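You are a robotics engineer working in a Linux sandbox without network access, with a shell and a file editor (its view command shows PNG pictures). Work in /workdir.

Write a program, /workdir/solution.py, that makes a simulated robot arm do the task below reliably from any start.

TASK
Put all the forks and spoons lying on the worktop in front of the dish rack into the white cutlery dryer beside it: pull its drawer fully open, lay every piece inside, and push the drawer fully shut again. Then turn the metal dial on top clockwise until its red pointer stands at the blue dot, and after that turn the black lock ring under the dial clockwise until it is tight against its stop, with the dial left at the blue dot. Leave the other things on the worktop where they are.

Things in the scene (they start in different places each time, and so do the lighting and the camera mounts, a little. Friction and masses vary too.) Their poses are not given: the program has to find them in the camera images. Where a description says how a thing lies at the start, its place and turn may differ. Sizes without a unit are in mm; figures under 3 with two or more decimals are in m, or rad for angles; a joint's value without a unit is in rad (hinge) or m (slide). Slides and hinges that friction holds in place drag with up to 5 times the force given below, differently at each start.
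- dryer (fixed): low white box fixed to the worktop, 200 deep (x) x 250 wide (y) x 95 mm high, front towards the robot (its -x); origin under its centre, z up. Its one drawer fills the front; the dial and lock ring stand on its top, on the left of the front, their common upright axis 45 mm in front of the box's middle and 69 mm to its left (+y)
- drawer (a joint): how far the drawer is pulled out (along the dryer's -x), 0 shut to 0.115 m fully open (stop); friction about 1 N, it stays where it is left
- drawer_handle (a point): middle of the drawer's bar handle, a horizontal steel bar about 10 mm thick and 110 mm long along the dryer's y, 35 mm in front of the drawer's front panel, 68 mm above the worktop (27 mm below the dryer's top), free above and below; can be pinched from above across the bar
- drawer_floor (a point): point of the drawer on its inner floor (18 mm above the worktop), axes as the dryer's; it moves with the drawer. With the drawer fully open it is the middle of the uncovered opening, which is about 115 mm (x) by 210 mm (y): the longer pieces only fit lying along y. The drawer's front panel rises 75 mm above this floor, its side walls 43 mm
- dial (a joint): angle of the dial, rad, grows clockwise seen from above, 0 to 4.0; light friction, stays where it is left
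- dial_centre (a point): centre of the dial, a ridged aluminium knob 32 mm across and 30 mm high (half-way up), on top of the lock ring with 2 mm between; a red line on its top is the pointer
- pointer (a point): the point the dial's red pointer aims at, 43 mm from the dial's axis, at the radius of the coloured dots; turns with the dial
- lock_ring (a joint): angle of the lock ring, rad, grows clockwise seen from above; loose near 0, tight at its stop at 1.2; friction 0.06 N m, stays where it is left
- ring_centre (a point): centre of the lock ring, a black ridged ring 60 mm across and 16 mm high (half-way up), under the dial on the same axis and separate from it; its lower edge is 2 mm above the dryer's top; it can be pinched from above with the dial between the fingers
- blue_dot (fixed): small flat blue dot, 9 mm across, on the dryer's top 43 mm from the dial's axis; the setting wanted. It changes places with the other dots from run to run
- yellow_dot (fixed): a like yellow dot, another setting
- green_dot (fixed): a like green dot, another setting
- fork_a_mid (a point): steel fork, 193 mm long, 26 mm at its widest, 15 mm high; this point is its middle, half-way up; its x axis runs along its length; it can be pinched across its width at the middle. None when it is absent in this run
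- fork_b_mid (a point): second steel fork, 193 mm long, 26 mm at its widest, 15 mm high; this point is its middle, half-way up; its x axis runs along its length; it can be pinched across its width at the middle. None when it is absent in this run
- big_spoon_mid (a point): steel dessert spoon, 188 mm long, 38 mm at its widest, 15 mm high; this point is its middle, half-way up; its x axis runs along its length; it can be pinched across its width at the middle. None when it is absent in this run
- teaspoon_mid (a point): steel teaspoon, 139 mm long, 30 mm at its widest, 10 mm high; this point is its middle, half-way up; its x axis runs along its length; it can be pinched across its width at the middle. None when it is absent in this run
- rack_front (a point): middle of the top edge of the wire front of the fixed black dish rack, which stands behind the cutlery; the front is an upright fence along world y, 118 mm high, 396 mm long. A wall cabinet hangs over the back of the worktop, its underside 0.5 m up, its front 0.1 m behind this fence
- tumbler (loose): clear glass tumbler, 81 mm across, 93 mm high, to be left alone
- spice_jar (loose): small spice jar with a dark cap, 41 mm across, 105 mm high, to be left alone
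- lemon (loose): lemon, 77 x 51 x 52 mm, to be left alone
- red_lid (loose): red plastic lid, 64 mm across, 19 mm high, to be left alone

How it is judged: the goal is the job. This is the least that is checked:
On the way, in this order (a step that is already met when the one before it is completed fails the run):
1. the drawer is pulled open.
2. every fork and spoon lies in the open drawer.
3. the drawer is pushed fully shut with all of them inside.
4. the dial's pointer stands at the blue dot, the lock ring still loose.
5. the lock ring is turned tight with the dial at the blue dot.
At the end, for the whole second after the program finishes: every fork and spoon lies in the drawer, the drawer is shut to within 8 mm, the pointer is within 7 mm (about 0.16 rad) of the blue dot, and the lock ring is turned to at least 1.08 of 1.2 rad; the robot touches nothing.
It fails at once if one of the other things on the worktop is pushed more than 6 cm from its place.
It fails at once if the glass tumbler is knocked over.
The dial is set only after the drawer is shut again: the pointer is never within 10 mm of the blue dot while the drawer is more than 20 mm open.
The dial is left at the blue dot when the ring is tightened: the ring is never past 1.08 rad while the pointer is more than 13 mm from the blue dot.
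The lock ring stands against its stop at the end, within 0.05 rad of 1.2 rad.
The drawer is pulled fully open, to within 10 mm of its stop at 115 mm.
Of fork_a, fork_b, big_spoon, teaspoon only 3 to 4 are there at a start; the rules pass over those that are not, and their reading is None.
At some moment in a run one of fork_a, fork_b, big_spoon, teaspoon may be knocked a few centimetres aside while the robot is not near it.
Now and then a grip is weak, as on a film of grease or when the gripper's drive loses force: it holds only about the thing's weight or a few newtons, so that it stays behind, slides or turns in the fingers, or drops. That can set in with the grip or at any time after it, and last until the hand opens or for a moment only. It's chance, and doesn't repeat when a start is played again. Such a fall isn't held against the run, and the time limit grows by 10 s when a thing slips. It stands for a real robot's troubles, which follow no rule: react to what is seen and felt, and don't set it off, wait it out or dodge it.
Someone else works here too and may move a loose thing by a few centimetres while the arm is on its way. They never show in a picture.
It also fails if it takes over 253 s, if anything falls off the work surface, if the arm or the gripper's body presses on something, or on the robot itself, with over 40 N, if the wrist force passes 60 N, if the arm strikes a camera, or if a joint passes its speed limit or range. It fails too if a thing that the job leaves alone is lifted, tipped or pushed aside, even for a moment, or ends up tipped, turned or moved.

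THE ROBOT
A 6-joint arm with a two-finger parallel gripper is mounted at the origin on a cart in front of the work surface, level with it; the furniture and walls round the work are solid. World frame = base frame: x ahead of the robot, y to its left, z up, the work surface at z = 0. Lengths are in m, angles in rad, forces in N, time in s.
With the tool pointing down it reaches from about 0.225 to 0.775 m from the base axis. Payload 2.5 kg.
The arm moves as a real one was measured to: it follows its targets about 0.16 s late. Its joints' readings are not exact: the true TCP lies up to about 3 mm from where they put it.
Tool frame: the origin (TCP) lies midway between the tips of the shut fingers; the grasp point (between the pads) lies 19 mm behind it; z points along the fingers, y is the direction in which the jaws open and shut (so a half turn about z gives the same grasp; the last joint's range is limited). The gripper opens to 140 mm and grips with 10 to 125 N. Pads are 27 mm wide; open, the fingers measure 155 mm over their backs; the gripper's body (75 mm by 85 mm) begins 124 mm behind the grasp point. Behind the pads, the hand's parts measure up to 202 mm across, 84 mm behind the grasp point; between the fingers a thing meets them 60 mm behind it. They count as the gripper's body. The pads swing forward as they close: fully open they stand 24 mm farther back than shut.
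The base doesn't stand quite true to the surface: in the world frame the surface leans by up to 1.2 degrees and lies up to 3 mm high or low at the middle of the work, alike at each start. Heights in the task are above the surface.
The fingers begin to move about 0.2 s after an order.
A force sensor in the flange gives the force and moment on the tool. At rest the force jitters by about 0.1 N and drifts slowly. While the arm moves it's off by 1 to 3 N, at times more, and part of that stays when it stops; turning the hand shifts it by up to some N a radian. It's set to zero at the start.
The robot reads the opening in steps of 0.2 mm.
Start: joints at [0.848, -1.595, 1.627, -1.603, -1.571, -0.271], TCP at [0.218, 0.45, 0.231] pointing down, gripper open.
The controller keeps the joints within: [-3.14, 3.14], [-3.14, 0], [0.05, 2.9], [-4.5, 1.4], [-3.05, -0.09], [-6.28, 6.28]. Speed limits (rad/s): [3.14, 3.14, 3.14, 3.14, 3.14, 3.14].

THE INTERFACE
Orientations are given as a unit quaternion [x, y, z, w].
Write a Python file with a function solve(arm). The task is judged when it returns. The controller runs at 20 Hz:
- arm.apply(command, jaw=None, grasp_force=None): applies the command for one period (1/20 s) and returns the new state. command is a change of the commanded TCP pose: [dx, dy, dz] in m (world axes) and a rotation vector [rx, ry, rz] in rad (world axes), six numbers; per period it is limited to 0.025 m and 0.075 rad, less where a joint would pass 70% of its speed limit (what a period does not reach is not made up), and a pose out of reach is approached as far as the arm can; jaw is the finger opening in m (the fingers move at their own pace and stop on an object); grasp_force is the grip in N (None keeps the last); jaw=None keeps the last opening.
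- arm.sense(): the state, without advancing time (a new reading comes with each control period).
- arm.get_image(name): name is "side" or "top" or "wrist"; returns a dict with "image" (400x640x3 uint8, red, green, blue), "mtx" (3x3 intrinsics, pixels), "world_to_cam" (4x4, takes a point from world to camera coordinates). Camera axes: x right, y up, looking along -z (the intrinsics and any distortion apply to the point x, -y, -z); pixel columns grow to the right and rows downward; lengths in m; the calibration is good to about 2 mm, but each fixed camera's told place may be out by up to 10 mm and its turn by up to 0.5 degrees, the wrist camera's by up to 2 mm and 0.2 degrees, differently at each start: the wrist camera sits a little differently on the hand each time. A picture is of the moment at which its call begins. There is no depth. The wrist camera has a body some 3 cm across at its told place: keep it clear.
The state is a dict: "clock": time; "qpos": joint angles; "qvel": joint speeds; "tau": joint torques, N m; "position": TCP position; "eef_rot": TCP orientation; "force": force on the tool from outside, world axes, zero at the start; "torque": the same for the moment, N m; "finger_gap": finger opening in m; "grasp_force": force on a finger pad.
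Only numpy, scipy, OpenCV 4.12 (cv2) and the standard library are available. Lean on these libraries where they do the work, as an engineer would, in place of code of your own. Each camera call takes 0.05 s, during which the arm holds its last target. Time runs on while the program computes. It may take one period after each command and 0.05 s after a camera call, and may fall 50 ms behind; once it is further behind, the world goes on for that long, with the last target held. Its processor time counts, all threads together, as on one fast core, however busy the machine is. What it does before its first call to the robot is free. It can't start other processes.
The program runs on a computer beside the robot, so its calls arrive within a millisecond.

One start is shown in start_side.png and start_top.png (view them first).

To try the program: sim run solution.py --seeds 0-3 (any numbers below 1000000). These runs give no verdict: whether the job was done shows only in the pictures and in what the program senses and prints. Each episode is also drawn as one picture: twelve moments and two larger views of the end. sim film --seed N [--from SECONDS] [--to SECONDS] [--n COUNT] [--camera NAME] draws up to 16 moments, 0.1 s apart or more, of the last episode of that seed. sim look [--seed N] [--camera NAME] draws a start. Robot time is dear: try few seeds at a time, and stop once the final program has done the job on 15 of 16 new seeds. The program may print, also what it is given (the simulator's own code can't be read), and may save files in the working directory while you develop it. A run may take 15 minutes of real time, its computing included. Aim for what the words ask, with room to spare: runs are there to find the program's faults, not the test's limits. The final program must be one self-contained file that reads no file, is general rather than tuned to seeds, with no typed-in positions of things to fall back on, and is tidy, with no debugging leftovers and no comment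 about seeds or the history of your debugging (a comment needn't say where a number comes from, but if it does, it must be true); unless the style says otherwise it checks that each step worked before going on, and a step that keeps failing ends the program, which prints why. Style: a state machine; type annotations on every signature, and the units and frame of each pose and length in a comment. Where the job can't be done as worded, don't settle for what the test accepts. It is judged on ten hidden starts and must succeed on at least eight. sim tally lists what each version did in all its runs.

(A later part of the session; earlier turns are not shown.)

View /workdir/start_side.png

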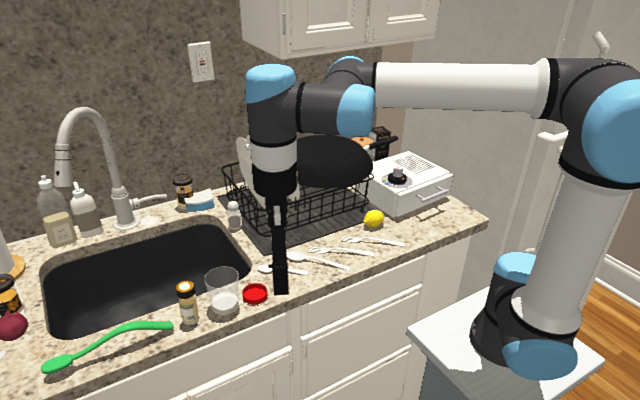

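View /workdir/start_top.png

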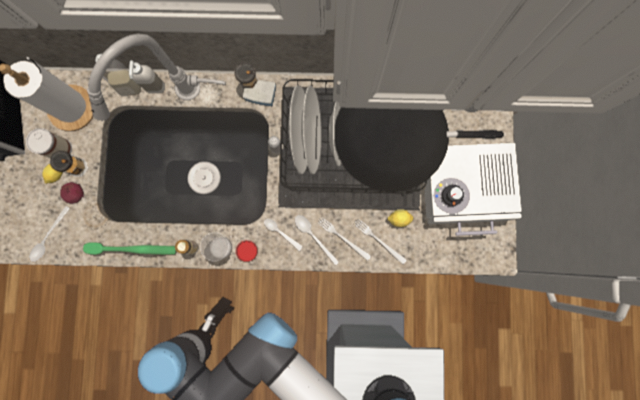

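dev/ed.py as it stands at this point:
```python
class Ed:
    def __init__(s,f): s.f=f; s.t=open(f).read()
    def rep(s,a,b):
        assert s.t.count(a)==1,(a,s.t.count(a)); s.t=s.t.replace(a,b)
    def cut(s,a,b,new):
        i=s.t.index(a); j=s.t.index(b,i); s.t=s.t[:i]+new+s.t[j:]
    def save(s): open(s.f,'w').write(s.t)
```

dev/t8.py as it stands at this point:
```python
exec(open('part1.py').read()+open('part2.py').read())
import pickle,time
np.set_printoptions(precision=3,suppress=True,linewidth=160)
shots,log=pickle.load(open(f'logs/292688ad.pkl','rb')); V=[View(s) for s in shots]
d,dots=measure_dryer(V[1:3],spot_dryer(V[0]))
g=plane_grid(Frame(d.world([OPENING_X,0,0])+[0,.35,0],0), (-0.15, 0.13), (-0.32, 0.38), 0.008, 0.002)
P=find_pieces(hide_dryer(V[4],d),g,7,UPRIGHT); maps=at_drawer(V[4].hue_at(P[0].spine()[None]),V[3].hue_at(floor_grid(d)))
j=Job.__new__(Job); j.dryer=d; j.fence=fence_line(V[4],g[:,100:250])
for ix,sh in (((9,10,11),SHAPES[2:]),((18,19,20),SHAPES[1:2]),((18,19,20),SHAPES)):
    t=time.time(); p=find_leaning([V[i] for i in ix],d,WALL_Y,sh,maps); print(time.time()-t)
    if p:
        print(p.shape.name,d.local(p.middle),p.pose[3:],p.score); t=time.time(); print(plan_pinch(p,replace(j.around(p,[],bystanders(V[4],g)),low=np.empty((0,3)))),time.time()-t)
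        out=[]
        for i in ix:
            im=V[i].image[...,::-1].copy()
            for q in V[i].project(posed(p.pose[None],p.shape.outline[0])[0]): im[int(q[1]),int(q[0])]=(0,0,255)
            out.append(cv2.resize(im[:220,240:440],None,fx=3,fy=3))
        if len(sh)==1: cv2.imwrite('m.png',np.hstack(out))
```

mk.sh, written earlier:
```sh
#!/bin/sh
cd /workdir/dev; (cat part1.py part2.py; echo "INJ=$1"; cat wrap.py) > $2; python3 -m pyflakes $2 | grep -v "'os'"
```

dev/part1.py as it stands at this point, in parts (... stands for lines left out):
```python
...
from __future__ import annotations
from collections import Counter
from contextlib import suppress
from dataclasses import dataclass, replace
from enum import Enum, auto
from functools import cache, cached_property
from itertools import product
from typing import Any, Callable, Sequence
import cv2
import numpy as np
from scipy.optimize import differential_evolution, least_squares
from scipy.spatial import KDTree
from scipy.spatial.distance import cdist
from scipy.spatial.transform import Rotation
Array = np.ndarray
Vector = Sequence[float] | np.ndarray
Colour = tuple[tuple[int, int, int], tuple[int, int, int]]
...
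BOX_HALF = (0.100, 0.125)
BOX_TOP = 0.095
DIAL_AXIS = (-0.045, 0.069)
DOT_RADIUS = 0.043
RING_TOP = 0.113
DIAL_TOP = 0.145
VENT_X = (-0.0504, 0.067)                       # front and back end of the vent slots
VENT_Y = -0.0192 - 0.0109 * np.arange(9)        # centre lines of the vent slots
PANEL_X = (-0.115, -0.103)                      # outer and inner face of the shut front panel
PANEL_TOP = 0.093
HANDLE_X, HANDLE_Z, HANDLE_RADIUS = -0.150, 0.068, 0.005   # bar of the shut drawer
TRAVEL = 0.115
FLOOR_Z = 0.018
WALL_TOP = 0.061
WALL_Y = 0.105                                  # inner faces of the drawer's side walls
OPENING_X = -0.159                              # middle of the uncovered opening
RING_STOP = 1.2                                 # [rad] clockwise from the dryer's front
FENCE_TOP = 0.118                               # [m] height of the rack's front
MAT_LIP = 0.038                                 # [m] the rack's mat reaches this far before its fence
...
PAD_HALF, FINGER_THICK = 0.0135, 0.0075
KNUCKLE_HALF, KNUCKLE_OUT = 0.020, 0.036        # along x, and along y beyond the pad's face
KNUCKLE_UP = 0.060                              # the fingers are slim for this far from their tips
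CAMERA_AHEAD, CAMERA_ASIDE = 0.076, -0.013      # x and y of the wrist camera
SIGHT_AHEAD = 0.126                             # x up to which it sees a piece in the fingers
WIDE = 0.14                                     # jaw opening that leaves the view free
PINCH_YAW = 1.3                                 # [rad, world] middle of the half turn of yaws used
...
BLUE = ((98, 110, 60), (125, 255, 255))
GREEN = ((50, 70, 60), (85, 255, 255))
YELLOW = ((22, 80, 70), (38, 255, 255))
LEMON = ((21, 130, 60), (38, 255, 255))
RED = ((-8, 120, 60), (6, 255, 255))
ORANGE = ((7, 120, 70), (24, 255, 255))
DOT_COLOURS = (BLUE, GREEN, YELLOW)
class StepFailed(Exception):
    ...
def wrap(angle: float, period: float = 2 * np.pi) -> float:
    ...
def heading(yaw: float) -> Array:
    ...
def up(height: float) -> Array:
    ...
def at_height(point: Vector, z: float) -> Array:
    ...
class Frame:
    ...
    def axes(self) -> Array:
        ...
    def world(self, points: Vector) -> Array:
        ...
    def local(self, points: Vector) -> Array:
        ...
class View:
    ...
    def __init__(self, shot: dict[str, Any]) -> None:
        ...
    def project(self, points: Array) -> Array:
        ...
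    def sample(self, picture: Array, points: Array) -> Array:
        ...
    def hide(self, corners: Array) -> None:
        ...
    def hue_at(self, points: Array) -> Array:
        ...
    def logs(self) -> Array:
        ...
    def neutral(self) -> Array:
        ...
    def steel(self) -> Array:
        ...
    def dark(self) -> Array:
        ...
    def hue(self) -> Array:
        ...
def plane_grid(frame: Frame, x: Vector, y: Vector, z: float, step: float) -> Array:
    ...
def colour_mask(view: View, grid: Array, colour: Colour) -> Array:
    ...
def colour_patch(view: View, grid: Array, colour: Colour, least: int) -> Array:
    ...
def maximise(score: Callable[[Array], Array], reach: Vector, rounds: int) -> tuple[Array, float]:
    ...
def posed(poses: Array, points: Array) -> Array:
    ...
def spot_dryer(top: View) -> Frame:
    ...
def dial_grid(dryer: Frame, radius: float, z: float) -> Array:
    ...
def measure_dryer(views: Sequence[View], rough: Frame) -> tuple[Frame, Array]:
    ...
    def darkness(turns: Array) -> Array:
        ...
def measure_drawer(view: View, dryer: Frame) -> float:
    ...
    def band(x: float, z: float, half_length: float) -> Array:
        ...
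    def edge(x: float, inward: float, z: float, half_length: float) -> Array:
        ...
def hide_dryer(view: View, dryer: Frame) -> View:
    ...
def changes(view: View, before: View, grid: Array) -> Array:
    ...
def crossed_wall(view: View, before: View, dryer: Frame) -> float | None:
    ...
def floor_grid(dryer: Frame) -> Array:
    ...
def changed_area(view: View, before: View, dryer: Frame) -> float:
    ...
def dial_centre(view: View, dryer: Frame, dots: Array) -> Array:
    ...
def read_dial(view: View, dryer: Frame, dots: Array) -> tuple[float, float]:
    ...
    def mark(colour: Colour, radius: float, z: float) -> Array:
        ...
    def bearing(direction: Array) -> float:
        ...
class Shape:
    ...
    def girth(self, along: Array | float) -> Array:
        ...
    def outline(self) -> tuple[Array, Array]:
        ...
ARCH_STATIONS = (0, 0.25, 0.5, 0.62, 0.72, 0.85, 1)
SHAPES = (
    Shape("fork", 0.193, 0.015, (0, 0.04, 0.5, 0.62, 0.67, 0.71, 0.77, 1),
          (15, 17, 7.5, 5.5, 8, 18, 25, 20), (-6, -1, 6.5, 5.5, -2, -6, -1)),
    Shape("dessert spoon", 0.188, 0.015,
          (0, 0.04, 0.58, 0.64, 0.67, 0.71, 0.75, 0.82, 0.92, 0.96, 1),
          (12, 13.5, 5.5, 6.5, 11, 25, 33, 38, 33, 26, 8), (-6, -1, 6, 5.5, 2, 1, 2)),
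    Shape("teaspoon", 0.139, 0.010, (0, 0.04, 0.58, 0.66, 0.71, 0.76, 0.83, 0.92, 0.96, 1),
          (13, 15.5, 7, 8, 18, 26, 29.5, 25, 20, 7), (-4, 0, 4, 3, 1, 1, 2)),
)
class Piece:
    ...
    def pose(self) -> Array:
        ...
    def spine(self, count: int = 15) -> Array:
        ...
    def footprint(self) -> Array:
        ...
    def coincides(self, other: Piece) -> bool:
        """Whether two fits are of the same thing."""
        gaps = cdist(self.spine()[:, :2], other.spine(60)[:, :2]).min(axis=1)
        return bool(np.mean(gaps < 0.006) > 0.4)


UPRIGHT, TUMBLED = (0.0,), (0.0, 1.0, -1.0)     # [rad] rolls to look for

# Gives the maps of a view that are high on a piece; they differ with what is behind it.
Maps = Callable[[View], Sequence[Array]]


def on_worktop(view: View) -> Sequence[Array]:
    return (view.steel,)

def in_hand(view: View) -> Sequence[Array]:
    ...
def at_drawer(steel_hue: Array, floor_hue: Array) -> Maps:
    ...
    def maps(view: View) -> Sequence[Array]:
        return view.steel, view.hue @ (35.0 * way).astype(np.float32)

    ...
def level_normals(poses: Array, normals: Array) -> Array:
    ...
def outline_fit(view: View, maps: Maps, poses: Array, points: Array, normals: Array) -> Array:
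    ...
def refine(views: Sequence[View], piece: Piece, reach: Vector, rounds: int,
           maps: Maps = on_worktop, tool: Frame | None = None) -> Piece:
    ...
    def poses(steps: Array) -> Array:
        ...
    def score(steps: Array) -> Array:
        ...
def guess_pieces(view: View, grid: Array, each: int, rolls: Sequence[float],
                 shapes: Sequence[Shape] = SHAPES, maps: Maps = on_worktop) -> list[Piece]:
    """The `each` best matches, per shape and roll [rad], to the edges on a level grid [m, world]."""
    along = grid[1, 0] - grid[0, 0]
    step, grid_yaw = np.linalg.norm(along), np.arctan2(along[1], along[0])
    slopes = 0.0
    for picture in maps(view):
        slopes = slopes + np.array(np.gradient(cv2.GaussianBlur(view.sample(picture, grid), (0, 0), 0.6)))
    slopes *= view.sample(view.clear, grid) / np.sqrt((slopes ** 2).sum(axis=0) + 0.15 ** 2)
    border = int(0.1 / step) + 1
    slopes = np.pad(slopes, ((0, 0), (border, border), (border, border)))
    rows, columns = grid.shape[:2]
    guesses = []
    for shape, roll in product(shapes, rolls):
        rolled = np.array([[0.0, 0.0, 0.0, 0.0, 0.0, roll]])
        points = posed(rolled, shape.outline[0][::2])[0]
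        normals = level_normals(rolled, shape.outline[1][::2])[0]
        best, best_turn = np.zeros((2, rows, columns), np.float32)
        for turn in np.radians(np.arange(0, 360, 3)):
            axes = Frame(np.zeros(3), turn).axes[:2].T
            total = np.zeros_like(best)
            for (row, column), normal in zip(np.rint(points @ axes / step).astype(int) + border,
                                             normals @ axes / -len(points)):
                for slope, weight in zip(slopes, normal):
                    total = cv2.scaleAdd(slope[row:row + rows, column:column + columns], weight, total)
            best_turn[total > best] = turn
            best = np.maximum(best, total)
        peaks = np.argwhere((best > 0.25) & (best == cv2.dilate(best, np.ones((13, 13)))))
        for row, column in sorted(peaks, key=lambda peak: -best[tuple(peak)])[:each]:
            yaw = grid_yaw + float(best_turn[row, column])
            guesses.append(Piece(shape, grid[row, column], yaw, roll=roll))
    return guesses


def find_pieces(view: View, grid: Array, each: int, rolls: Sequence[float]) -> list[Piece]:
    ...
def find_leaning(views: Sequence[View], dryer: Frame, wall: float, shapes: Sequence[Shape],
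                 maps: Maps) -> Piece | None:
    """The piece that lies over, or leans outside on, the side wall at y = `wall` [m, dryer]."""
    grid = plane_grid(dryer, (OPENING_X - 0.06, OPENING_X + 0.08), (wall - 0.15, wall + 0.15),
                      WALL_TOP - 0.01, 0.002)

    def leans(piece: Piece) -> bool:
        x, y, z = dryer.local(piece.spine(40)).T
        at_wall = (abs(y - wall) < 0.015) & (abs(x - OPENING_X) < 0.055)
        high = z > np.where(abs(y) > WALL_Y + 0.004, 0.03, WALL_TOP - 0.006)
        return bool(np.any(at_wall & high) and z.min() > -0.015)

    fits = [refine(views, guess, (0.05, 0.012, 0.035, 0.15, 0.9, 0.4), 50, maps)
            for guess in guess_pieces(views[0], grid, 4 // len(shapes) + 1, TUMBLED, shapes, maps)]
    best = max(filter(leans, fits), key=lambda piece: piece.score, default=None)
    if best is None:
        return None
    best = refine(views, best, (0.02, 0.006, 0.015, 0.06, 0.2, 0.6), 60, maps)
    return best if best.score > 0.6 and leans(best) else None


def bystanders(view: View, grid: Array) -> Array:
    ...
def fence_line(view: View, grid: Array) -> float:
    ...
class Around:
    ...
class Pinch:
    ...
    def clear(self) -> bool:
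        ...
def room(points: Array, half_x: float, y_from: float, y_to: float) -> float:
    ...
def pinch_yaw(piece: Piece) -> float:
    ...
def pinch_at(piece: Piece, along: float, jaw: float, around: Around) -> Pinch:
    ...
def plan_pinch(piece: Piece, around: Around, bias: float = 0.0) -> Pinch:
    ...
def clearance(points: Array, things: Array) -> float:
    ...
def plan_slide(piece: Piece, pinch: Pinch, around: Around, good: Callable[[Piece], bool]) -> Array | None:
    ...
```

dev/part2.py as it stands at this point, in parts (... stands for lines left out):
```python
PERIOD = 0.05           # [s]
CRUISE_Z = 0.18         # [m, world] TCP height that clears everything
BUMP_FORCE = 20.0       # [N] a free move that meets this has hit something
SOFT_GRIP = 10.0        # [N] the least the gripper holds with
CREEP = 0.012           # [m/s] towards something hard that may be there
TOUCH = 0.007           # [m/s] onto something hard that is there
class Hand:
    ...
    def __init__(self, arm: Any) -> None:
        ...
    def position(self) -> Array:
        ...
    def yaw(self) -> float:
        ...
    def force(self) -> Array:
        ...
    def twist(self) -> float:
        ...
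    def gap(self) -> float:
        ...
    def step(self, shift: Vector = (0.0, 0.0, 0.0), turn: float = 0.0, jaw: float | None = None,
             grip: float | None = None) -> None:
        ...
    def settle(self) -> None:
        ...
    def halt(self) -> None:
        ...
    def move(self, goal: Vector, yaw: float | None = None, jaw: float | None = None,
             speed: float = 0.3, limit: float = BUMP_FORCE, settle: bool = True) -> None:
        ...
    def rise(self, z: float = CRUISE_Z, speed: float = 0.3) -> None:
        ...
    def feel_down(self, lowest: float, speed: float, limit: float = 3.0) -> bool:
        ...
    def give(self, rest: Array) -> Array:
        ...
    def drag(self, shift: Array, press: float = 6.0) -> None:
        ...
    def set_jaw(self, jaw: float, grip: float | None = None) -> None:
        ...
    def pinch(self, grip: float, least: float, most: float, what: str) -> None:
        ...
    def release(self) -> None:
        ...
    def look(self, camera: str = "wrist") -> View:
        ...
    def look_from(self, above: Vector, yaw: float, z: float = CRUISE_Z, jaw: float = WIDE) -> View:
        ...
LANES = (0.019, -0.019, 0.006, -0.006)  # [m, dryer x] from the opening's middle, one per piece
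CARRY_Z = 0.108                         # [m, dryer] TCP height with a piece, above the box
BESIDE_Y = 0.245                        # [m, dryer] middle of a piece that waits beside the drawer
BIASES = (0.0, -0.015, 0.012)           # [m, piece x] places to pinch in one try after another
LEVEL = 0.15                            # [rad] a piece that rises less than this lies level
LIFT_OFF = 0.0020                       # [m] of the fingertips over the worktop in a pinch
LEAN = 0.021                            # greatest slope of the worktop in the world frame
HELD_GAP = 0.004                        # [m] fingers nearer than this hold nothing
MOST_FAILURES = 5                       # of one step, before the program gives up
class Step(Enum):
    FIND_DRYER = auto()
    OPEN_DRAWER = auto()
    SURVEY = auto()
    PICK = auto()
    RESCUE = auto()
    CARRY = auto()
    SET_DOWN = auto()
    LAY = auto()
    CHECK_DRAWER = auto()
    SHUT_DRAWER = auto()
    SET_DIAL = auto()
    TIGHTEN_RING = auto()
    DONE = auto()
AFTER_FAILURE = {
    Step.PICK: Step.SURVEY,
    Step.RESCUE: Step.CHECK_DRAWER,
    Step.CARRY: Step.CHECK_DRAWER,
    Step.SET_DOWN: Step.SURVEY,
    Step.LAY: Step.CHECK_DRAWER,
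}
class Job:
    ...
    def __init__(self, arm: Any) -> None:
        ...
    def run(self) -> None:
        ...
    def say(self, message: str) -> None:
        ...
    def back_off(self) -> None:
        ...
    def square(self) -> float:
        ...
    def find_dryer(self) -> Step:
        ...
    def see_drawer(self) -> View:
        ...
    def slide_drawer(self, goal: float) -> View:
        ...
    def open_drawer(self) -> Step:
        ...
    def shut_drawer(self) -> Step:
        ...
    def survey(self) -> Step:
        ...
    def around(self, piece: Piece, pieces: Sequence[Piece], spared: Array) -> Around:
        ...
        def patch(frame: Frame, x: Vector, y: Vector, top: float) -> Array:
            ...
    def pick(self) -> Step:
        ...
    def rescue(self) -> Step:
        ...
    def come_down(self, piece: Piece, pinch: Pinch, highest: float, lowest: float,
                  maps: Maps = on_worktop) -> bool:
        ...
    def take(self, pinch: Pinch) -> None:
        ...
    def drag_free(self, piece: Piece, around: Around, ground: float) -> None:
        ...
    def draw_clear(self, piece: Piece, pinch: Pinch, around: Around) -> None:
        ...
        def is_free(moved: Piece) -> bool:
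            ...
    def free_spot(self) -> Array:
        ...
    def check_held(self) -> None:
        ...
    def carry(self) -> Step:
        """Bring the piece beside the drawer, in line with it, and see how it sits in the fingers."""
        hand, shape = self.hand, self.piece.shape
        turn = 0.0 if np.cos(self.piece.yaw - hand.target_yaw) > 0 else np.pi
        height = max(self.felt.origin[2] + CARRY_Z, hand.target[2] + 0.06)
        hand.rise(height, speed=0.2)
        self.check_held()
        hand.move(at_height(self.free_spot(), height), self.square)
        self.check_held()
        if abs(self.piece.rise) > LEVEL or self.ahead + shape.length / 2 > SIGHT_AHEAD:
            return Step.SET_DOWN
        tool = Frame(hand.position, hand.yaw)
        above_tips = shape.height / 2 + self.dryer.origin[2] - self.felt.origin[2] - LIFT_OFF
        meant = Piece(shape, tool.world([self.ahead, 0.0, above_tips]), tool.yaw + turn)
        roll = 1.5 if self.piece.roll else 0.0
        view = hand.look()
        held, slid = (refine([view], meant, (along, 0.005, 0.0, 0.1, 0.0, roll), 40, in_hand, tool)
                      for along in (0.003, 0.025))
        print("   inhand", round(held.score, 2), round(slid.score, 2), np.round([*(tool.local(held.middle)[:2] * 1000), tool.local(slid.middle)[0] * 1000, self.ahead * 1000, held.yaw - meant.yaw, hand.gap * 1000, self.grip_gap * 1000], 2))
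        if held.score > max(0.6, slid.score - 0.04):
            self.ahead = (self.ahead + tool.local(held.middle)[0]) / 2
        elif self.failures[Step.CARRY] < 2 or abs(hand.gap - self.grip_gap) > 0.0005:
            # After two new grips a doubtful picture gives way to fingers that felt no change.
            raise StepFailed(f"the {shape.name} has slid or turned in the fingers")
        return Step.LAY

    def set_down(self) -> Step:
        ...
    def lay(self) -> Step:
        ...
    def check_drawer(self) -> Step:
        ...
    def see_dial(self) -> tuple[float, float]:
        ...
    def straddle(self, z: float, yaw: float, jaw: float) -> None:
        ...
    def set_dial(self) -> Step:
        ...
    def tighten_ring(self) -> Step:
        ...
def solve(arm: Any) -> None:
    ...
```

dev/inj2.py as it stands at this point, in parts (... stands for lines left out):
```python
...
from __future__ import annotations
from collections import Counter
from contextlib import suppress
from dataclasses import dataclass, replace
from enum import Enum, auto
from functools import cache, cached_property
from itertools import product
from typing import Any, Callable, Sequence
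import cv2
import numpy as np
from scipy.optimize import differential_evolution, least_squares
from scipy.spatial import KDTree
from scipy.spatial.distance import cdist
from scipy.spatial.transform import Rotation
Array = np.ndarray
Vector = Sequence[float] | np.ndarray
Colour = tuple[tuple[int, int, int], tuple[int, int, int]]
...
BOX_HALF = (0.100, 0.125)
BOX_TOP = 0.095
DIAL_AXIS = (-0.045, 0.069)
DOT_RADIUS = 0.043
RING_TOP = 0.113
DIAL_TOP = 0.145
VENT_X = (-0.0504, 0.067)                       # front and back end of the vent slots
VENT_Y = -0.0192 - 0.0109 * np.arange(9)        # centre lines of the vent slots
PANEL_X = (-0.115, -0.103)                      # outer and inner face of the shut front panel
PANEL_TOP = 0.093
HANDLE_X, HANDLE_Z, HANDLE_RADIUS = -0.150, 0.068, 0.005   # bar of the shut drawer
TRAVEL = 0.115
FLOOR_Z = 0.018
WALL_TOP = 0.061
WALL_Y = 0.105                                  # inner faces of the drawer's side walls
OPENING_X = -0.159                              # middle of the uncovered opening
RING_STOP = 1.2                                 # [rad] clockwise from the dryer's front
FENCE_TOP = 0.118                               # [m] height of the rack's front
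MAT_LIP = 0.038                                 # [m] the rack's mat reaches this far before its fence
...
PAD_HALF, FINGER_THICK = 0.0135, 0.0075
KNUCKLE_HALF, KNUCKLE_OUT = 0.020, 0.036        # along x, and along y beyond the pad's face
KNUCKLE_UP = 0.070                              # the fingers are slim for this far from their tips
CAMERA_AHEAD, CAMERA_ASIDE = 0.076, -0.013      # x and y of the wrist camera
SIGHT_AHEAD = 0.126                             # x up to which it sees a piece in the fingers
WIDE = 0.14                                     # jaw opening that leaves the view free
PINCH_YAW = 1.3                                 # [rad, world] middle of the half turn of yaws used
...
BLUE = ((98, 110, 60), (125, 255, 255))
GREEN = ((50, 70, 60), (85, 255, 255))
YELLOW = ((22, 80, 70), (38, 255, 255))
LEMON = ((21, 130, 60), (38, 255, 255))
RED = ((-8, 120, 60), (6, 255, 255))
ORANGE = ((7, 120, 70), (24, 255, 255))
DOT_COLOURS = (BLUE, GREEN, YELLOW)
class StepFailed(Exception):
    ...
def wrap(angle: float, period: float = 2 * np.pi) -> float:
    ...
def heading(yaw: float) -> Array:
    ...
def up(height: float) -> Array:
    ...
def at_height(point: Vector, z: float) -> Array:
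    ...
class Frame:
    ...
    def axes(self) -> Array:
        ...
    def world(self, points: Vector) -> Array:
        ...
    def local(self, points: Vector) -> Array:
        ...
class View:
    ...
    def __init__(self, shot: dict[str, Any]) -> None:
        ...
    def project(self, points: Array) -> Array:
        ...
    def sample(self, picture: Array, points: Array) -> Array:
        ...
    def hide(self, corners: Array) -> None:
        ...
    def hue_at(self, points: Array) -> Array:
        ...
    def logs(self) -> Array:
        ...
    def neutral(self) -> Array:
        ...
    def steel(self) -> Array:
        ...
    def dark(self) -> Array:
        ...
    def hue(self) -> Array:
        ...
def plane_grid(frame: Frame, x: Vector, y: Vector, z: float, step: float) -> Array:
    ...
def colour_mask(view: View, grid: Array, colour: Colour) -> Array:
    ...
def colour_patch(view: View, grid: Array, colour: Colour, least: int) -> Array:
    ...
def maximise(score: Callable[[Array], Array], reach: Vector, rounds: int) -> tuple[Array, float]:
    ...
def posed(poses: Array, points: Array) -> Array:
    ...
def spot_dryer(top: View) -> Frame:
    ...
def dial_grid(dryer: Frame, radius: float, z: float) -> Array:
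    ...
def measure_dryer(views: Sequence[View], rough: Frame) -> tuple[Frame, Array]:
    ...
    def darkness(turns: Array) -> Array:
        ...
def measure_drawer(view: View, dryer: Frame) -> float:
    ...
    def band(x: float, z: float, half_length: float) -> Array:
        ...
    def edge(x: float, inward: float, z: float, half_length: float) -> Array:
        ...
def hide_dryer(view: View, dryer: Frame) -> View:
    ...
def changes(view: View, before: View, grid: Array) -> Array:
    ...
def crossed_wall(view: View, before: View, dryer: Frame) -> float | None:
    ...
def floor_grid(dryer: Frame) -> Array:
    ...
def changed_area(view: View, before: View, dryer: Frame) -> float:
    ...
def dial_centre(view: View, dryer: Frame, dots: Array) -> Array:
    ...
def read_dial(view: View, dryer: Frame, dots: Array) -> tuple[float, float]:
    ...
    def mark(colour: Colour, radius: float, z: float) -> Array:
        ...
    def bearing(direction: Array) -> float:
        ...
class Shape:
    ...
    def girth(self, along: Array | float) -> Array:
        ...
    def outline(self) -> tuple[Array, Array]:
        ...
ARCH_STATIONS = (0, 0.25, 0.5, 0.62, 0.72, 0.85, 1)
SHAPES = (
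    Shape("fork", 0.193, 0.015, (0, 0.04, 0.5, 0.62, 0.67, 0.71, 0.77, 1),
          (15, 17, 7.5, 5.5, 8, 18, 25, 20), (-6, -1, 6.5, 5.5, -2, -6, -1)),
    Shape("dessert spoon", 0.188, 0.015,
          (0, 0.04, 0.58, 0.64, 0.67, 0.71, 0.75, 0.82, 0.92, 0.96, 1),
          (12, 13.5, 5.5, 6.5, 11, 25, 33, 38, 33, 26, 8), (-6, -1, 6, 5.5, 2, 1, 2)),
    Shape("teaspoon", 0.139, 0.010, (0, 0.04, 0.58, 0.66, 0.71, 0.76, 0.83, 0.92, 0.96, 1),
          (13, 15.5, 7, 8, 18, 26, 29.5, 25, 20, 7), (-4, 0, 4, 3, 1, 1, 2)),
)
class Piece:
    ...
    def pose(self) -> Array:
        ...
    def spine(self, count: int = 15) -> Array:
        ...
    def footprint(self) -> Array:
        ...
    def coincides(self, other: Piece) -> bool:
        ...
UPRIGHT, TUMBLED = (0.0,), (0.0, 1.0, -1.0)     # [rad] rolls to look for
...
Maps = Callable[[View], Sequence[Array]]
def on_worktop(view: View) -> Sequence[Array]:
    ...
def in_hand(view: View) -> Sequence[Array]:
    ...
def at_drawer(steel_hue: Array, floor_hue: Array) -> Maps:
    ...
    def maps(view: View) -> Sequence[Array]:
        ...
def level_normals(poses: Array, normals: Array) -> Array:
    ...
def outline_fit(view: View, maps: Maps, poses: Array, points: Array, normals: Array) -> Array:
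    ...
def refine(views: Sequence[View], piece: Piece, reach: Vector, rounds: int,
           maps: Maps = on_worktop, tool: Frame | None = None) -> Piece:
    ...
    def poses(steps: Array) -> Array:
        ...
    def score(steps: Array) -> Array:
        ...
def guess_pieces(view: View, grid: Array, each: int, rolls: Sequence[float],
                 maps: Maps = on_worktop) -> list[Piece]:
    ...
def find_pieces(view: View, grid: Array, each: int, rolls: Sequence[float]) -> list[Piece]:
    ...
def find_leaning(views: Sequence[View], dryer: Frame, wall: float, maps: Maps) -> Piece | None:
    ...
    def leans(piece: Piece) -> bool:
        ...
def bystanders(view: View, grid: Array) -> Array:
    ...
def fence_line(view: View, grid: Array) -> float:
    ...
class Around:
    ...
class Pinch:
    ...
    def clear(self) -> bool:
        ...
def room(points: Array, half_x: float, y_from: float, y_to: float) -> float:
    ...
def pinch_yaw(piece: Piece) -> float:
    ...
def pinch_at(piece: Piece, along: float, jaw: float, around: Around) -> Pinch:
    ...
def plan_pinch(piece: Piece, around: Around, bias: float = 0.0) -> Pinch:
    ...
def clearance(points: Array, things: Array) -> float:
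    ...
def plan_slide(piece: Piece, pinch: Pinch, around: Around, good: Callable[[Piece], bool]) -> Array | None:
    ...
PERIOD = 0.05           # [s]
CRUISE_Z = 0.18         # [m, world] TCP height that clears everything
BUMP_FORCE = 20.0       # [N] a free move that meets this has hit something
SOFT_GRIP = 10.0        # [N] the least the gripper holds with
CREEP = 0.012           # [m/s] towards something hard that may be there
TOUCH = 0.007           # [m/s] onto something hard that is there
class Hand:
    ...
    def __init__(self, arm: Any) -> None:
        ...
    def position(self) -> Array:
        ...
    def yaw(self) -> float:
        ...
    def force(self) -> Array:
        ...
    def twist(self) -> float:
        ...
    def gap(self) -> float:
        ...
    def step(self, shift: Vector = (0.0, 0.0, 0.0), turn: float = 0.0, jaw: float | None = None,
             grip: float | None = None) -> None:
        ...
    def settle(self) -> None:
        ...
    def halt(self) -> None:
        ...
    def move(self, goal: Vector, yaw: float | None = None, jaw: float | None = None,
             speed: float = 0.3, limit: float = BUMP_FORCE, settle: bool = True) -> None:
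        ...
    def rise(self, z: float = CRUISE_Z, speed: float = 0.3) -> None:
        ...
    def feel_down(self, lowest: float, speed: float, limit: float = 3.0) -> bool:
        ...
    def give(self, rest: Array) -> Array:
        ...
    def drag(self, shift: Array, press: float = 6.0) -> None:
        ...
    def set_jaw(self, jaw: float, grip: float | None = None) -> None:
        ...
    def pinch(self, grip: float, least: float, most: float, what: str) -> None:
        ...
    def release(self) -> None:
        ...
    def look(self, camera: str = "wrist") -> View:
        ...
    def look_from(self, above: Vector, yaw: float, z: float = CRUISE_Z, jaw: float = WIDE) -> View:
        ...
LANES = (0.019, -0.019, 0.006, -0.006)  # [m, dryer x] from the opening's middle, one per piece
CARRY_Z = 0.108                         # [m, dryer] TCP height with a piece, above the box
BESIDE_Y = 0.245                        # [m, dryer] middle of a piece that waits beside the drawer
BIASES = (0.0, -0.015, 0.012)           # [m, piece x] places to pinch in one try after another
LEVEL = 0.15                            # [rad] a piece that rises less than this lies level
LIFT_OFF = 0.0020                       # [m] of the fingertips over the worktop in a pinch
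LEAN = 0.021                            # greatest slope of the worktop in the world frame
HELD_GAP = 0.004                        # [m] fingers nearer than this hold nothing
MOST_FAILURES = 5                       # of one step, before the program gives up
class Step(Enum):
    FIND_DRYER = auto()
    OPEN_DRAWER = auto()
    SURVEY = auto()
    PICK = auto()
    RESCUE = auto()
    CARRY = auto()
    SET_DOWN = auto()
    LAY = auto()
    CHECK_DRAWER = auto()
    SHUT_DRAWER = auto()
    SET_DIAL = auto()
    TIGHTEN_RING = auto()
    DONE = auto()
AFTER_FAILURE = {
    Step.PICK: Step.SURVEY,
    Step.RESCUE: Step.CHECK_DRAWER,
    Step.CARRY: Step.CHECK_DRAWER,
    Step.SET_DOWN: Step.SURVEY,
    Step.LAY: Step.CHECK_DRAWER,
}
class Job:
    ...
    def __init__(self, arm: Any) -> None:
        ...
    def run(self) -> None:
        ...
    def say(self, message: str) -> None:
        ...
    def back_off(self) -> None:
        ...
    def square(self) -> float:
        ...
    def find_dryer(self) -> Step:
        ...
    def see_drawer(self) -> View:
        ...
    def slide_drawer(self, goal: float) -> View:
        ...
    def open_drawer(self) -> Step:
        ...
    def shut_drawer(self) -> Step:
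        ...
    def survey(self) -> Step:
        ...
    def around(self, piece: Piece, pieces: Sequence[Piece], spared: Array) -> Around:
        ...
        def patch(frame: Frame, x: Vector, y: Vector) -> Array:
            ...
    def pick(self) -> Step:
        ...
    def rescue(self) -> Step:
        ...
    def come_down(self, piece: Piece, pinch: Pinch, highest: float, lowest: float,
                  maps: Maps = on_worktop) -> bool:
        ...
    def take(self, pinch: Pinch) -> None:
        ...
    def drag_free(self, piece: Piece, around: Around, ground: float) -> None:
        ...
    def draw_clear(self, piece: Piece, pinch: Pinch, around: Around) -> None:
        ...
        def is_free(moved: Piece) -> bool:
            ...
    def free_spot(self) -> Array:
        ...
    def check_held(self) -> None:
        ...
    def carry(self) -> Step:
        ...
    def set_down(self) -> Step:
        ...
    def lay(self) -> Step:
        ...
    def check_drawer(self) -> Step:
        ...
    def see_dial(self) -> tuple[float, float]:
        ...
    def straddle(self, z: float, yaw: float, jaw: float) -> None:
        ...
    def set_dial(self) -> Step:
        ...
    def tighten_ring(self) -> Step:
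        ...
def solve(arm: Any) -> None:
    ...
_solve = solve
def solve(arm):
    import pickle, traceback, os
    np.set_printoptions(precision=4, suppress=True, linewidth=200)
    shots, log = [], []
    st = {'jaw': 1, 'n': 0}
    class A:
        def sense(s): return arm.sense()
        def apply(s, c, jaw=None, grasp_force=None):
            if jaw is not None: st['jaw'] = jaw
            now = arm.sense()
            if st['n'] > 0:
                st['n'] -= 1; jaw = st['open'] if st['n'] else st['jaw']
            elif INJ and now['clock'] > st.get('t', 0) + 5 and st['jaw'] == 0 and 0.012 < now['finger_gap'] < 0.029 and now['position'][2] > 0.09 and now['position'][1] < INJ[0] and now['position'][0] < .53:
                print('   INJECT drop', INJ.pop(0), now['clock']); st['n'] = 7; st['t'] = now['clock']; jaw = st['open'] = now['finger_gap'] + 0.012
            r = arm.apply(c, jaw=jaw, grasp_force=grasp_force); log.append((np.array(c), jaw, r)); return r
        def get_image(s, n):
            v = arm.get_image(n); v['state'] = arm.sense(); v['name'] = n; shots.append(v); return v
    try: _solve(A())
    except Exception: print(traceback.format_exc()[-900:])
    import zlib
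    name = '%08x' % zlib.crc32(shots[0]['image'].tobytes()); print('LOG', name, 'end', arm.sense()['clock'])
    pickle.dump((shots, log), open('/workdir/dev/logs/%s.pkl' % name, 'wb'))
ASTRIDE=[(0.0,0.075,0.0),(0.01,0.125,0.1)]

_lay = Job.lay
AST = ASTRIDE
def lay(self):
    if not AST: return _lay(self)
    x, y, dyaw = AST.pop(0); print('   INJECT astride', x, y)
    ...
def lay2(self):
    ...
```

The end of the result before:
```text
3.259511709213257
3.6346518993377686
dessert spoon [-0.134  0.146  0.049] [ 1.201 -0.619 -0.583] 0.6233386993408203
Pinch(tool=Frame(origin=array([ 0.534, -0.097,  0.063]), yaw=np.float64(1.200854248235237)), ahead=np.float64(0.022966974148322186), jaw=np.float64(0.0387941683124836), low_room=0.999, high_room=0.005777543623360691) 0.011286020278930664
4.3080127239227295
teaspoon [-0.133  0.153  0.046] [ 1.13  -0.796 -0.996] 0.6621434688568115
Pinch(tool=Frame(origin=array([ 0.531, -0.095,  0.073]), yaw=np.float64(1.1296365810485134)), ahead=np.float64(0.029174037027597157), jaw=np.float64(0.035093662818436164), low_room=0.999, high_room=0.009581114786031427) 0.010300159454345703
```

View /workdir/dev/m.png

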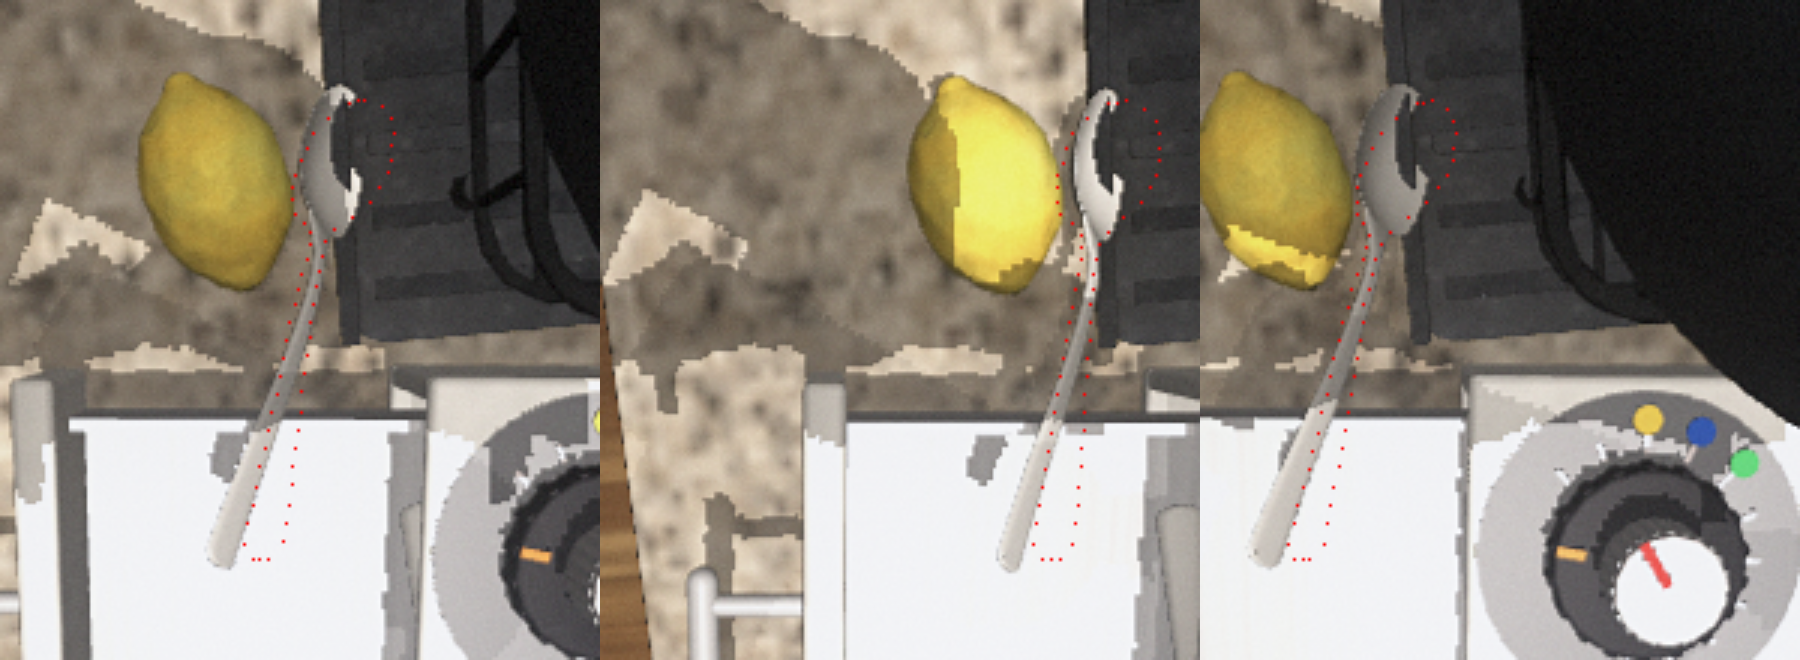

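```bash
cd /workdir/dev; python3 - <<'E'
from ed import Ed
e=Ed('part1.py')
e.rep("return view.steel, view.hue @ (35.0 * way).astype(np.float32)","return view.steel, view.hue @ (35.0 * way).astype(np.float32), view.dark")
e.rep("    for picture in maps(view):\n","    for picture in maps(view)[:2]:\n")
e.rep("# Gives the maps of a view that are high on a piece; they differ with what is behind it.","# Gives the maps of a view that may be high on a piece, which depends on what is behind it.\n# The coarse search adds up the first two; the fine fit takes the best of all at each point.")
e.rep("(0.02, 0.006, 0.015, 0.06, 0.2, 0.6), 60, maps)","(0.02, 0.008, 0.015, 0.12, 0.25, 0.9), 90, maps)")
e.rep("best.score > 0.6 and","best.score > 0.7 and")
e.rep("0.9, 0.4), 50, maps)\n            for guess in guess_pieces(views[0], grid, 4 // len(shapes) + 1,","0.9, 0.4), 40, maps)\n            for guess in guess_pieces(views[0], grid, 3 // len(shapes) + 1,")
e.save()
E
python3 t8.py
```

View /workdir/dev/m.png

```text
2.8822460174560547
2.890427589416504
dessert spoon [-0.141  0.145  0.054] [ 1.217 -0.609  0.788] 0.84456866979599
Pinch(tool=Frame(origin=array([ 0.528, -0.093,  0.064]), yaw=np.float64(1.2166408492668124)), ahead=np.float64(0.018503377191179966), jaw=np.float64(0.04068991374628997), low_room=0.999, high_room=0.006019727957586559) 0.011211395263671875
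4.205379486083984
fork [-0.118  0.105  0.057] [ 6.055 -0.066 -1.446] 0.8168186545372009
Pinch(tool=Frame(origin=array([ 0.543, -0.116,  0.055]), yaw=np.float64(-0.2282844475926351)), ahead=np.float64(0.01155470276680428), jaw=np.float64(0.038103213497912854), low_room=0.999, high_room=0.0074024594878051506) 0.010175228118896484
```

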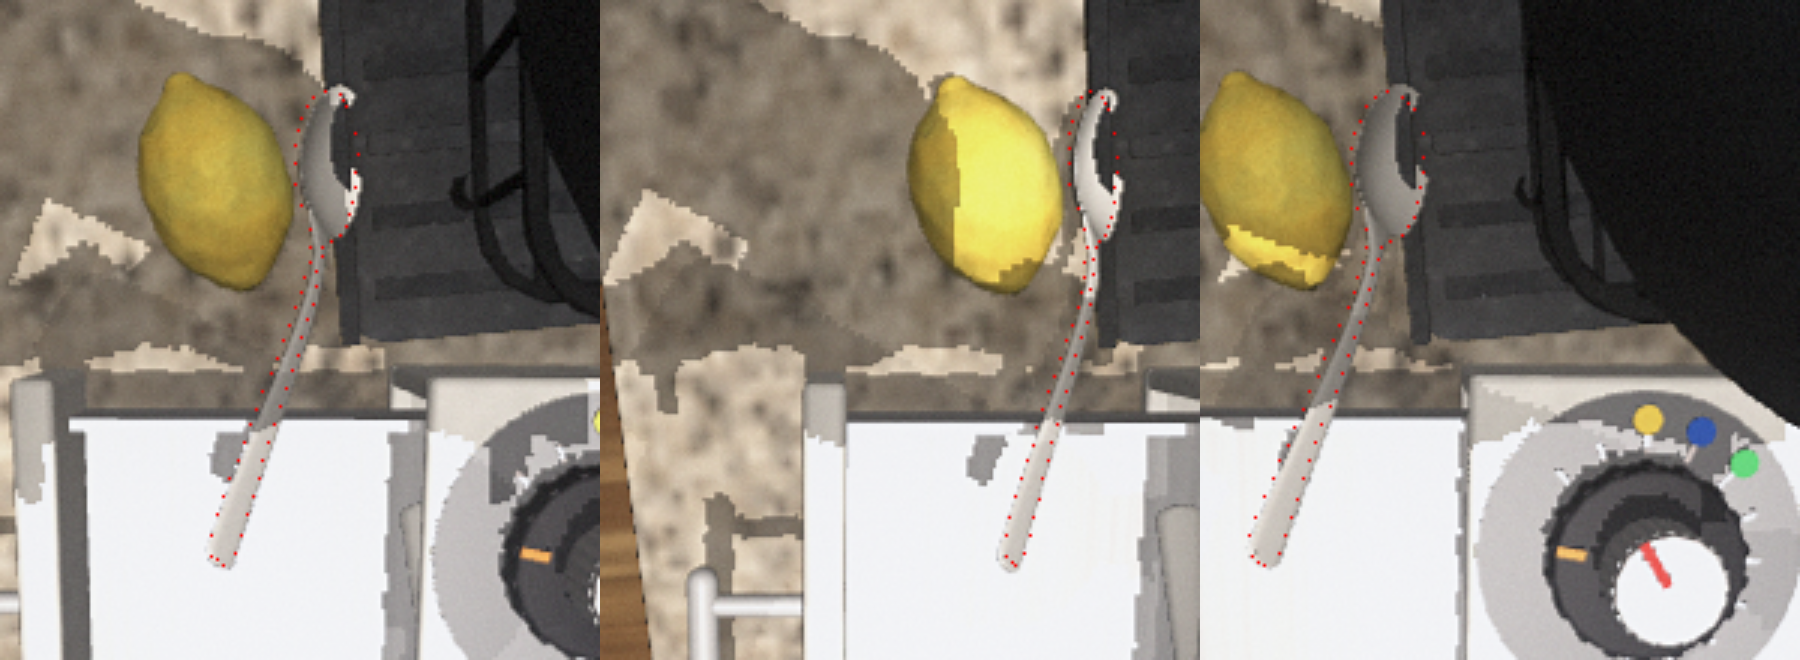

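```bash
cd /workdir/dev; python3 - <<'E'
from ed import Ed
e=Ed('part1.py')
e.rep("        return bool(np.any(at_wall & high) and z.min() > -0.015)","        return bool(np.any(at_wall & high) and z.min() > -0.015 and np.ptp(y) > 0.7 * np.ptp(x))")
e.save()
e=Ed('part2.py')
e.rep("hand.target[2] + 0.06)","hand.target[2] + 0.075)")
e.save()
E
./mk.sh "[]" inj2.py; (echo "ASTRIDE=[(0.0,0.075,0.0),(0.01,0.125,0.1)]"; cat astride.py) >> inj2.py; ./mk.sh "[]" inj3.py; (echo "ASTRIDE=[(-0.01,0.09,0.0),(0.0,0.105,0.0)]"; cat astride.py) >> inj3.py; cd ..; sim run dev/inj2.py --seeds 15;  sim run dev/inj3.py --seeds 22
```

```text
seed 15: ran (167.98 s, 13.38 s of it while the program computed)
  peaks (forces smoothed over 0.04 s; joint_speed as a share of its limit): {'wrist_N': 18.59, 'joint_speed': 0.57}; upsets: ['teaspoon knocked at 38.6 s']
  printed:
       9.3 s  dryer at [ 0.66  -0.234 -0.007], yaw -0.104
      18.3 s  drawer 115 mm out
      20.6 s  on the worktop: teaspoon, dessert spoon, fork
       near teaspoon 0.94 [0.6 0.9 0. ] [4.93 0.   0.  ] pinch [-0.  35.4 70.  19.4]
       touch [ 0.4329 -0.0135 -0.0047]
       inhand 0.92 0.92 [-0.24  1.85 -0.19 -0.   -0.01 22.15 22.15]
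       INJECT astride 0.0 0.075
      37.3 s  LAY failed: injected
       changed 670 0.11450000000000009
      38.9 s  1 of 3 pieces lie in the drawer
      41.2 s  on the worktop: dessert spoon, fork
       near dessert spoon 0.88 [-1.   0.2  0. ] [0.91 0.   0.  ] pinch [ 0.  40.2 52.8 51.1]
       touch [ 0.4598  0.1847 -0.0037]
       inhand 0.88 0.88 [-0.35  1.97 -0.35  0.    0.   26.67 26.67]
       INJECT astride 0.01 0.125
      56.9 s  LAY failed: injected
       changed 606 0.11450000000000009
      61.8 s  a dessert spoon leans on the drawer's wall
       lean [-0.104  0.044  0.093] [ 1.54 -0.09  1.14] 0.8
      61.8 s  RESCUE failed: there is no room for the hand at the dessert spoon
       changed 615 0.11450000000000009
      69.4 s  a dessert spoon leans on the drawer's wall
       lean [-0.139  0.14   0.041] [ 1.24 -0.64  0.67] 0.89
       near dessert spoon 0.7 [3.7 1.2 0. ] [ 1.29 -0.64  0.67] pinch [ 13.6  41.1 999.    5.3]
       touch [ 0.5325 -0.09    0.0308]
      92.4 s  on the worktop: fork, dessert spoon
       near dessert spoon 0.76 [0.8 1.3 0. ] [1.43 0.   0.  ] pinch [ 0.  40.2 85.9 17.8]
       touch [ 0.5099  0.1458 -0.0045]
       inhand 0.83 0.83 [ 2.06  2.49  2.06  0.   -0.   26.22 26.22]
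       lay [-0.1  0.   7.7] 26.2
       changed 2322 0.11450000000000009
     111.9 s  2 of 3 pieces lie in the drawer
       near fork 0.84 [-0.3 -0.1  0. ] [0.89 0.   0.  ] pinch [  0.   32.8 294.4  21.2]
       touch [ 0.4625  0.3377 -0.0024]
       inhand 0.82 0.82 [-1.16  2.61 -1.18  0.   -0.   19.89 19.89]
       lay [ 0.4 -0.2  8.7] 19.9
       changed 2894 0.11450000000000009
     131.4 s  3 of 3 pieces lie in the drawer
     133.8 s  on the worktop: nothing
     145.4 s  drawer -1 mm out
     146.5 s  pointer 0.98 rad before the blue dot, ring at 0.17 rad
     155.3 s  pointer 0.01 rad before the blue dot, ring at 0.17 rad
     155.4 s  pointer 0.00 rad before the blue dot, ring at 0.17 rad
     166.5 s  pointer 0.01 rad before the blue dot, ring at 1.22 rad
     166.5 s  done: 3 pieces in the shut drawer, dial at blue, ring tight
    LOG 292688ad end 166.575
seed 15 drawn, picture: /workdir/pics/film_21_15.png
1 run
seed 22: ran (170.66 s, 10.11 s of it while the program computed)
  peaks (forces smoothed over 0.04 s; joint_speed as a share of its limit): {'wrist_N': 21.86, 'joint_speed': 0.57}
  printed:
       9.2 s  dryer at [ 0.641 -0.244 -0.007], yaw 0.020
      18.6 s  drawer 114 mm out
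      20.9 s  on the worktop: dessert spoon, fork, fork
       near fork 0.88 [-0.9  0.8  0. ] [0.72 0.   0.  ] pinch [ 0.  32.8 15.8 34.9]
       touch [ 0.4658  0.0388 -0.0043]
       inhand 0.69 0.74 [ -0.88   0.04 -16.11   0.     0.    19.89  19.89]
      32.2 s  CARRY failed: the fork has slid or turned in the fingers
      41.0 s  on the worktop: dessert spoon, fork, fork
       near fork 0.66 [-1.4  0.1  0. ] [1.59 0.   0.  ] pinch [17.4 31.8 86.8 33.1]
       touch [ 0.45   -0.0232 -0.0047]
       inhand 0.84 0.85 [20.36 -1.36 20.59 17.37  0.01 19.21 19.21]
       INJECT astride -0.01 0.09
      56.2 s  LAY failed: injected
       changed 20 0.1140000000000001
      60.2 s  on the worktop: dessert spoon, fork, fork
       near fork 0.77 [0.8 0.9 0. ] [1.84 0.   0.  ] pinch [17.4 31.8 80.6 17.6]
       touch [ 0.4608 -0.0208 -0.0048]
       inhand 0.84 0.84 [19.76  0.46 19.78 17.37 -0.   18.98 18.98]
       INJECT astride 0.0 0.105
      75.7 s  LAY failed: injected
       changed 0 0.1140000000000001
      79.7 s  on the worktop: dessert spoon, fork, fork
       near fork 0.83 [-0.  1.  0.] [1.61 0.   0.  ] pinch [-28.9  34.5  47.7   6.7]
       touch [ 0.4821  0.0198 -0.0047]
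       inhand 0.8 0.8 [-29.38   0.61 -29.43 -28.95  -0.01  21.47  21.47]
       lay [-0.   0.   7.7] 21.5
       changed 2785 0.1140000000000001
      97.7 s  1 of 3 pieces lie in the drawer
       near dessert spoon 0.96 [0.1 0.4 0. ] [4.28 0.   0.  ] pinch [-0.  40.2 44.3 33.4]
       touch [ 0.4851  0.1676 -0.0041]
       inhand 0.97 0.97 [-0.46 -0.15 -0.52 -0.    0.   26.67 26.67]
       lay [-0.   0.   7.7] 26.7
       changed 3219 0.1140000000000001
     116.2 s  2 of 3 pieces lie in the drawer
       near fork 0.96 [0.3 0.1 0. ] [4.34 0.   0.  ] pinch [ -0.   32.8 335.3  72.3]
       touch [ 0.4394  0.2849 -0.0025]
       inhand 0.93 0.93 [-0.84 -0.36 -0.85 -0.    0.01 19.89 19.89]
       lay [ 0.2 -0.1 16.3] 19.9
       changed 5729 0.1140000000000001
     134.6 s  3 of 3 pieces lie in the drawer
     137.0 s  on the worktop: nothing
     148.3 s  drawer -0 mm out
     149.4 s  pointer 0.81 rad before the blue dot, ring at 0.08 rad
     157.8 s  pointer 0.01 rad before the blue dot, ring at 0.08 rad
     157.9 s  pointer 0.01 rad before the blue dot, ring at 0.08 rad
     169.2 s  pointer 0.00 rad before the blue dot, ring at 1.21 rad
     169.2 s  done: 3 pieces in the shut drawer, dial at blue, ring tight
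    LOG 78ed8e5c end 169.25
seed 22 drawn, picture: /workdir/pics/film_22_22.png
1 run
```

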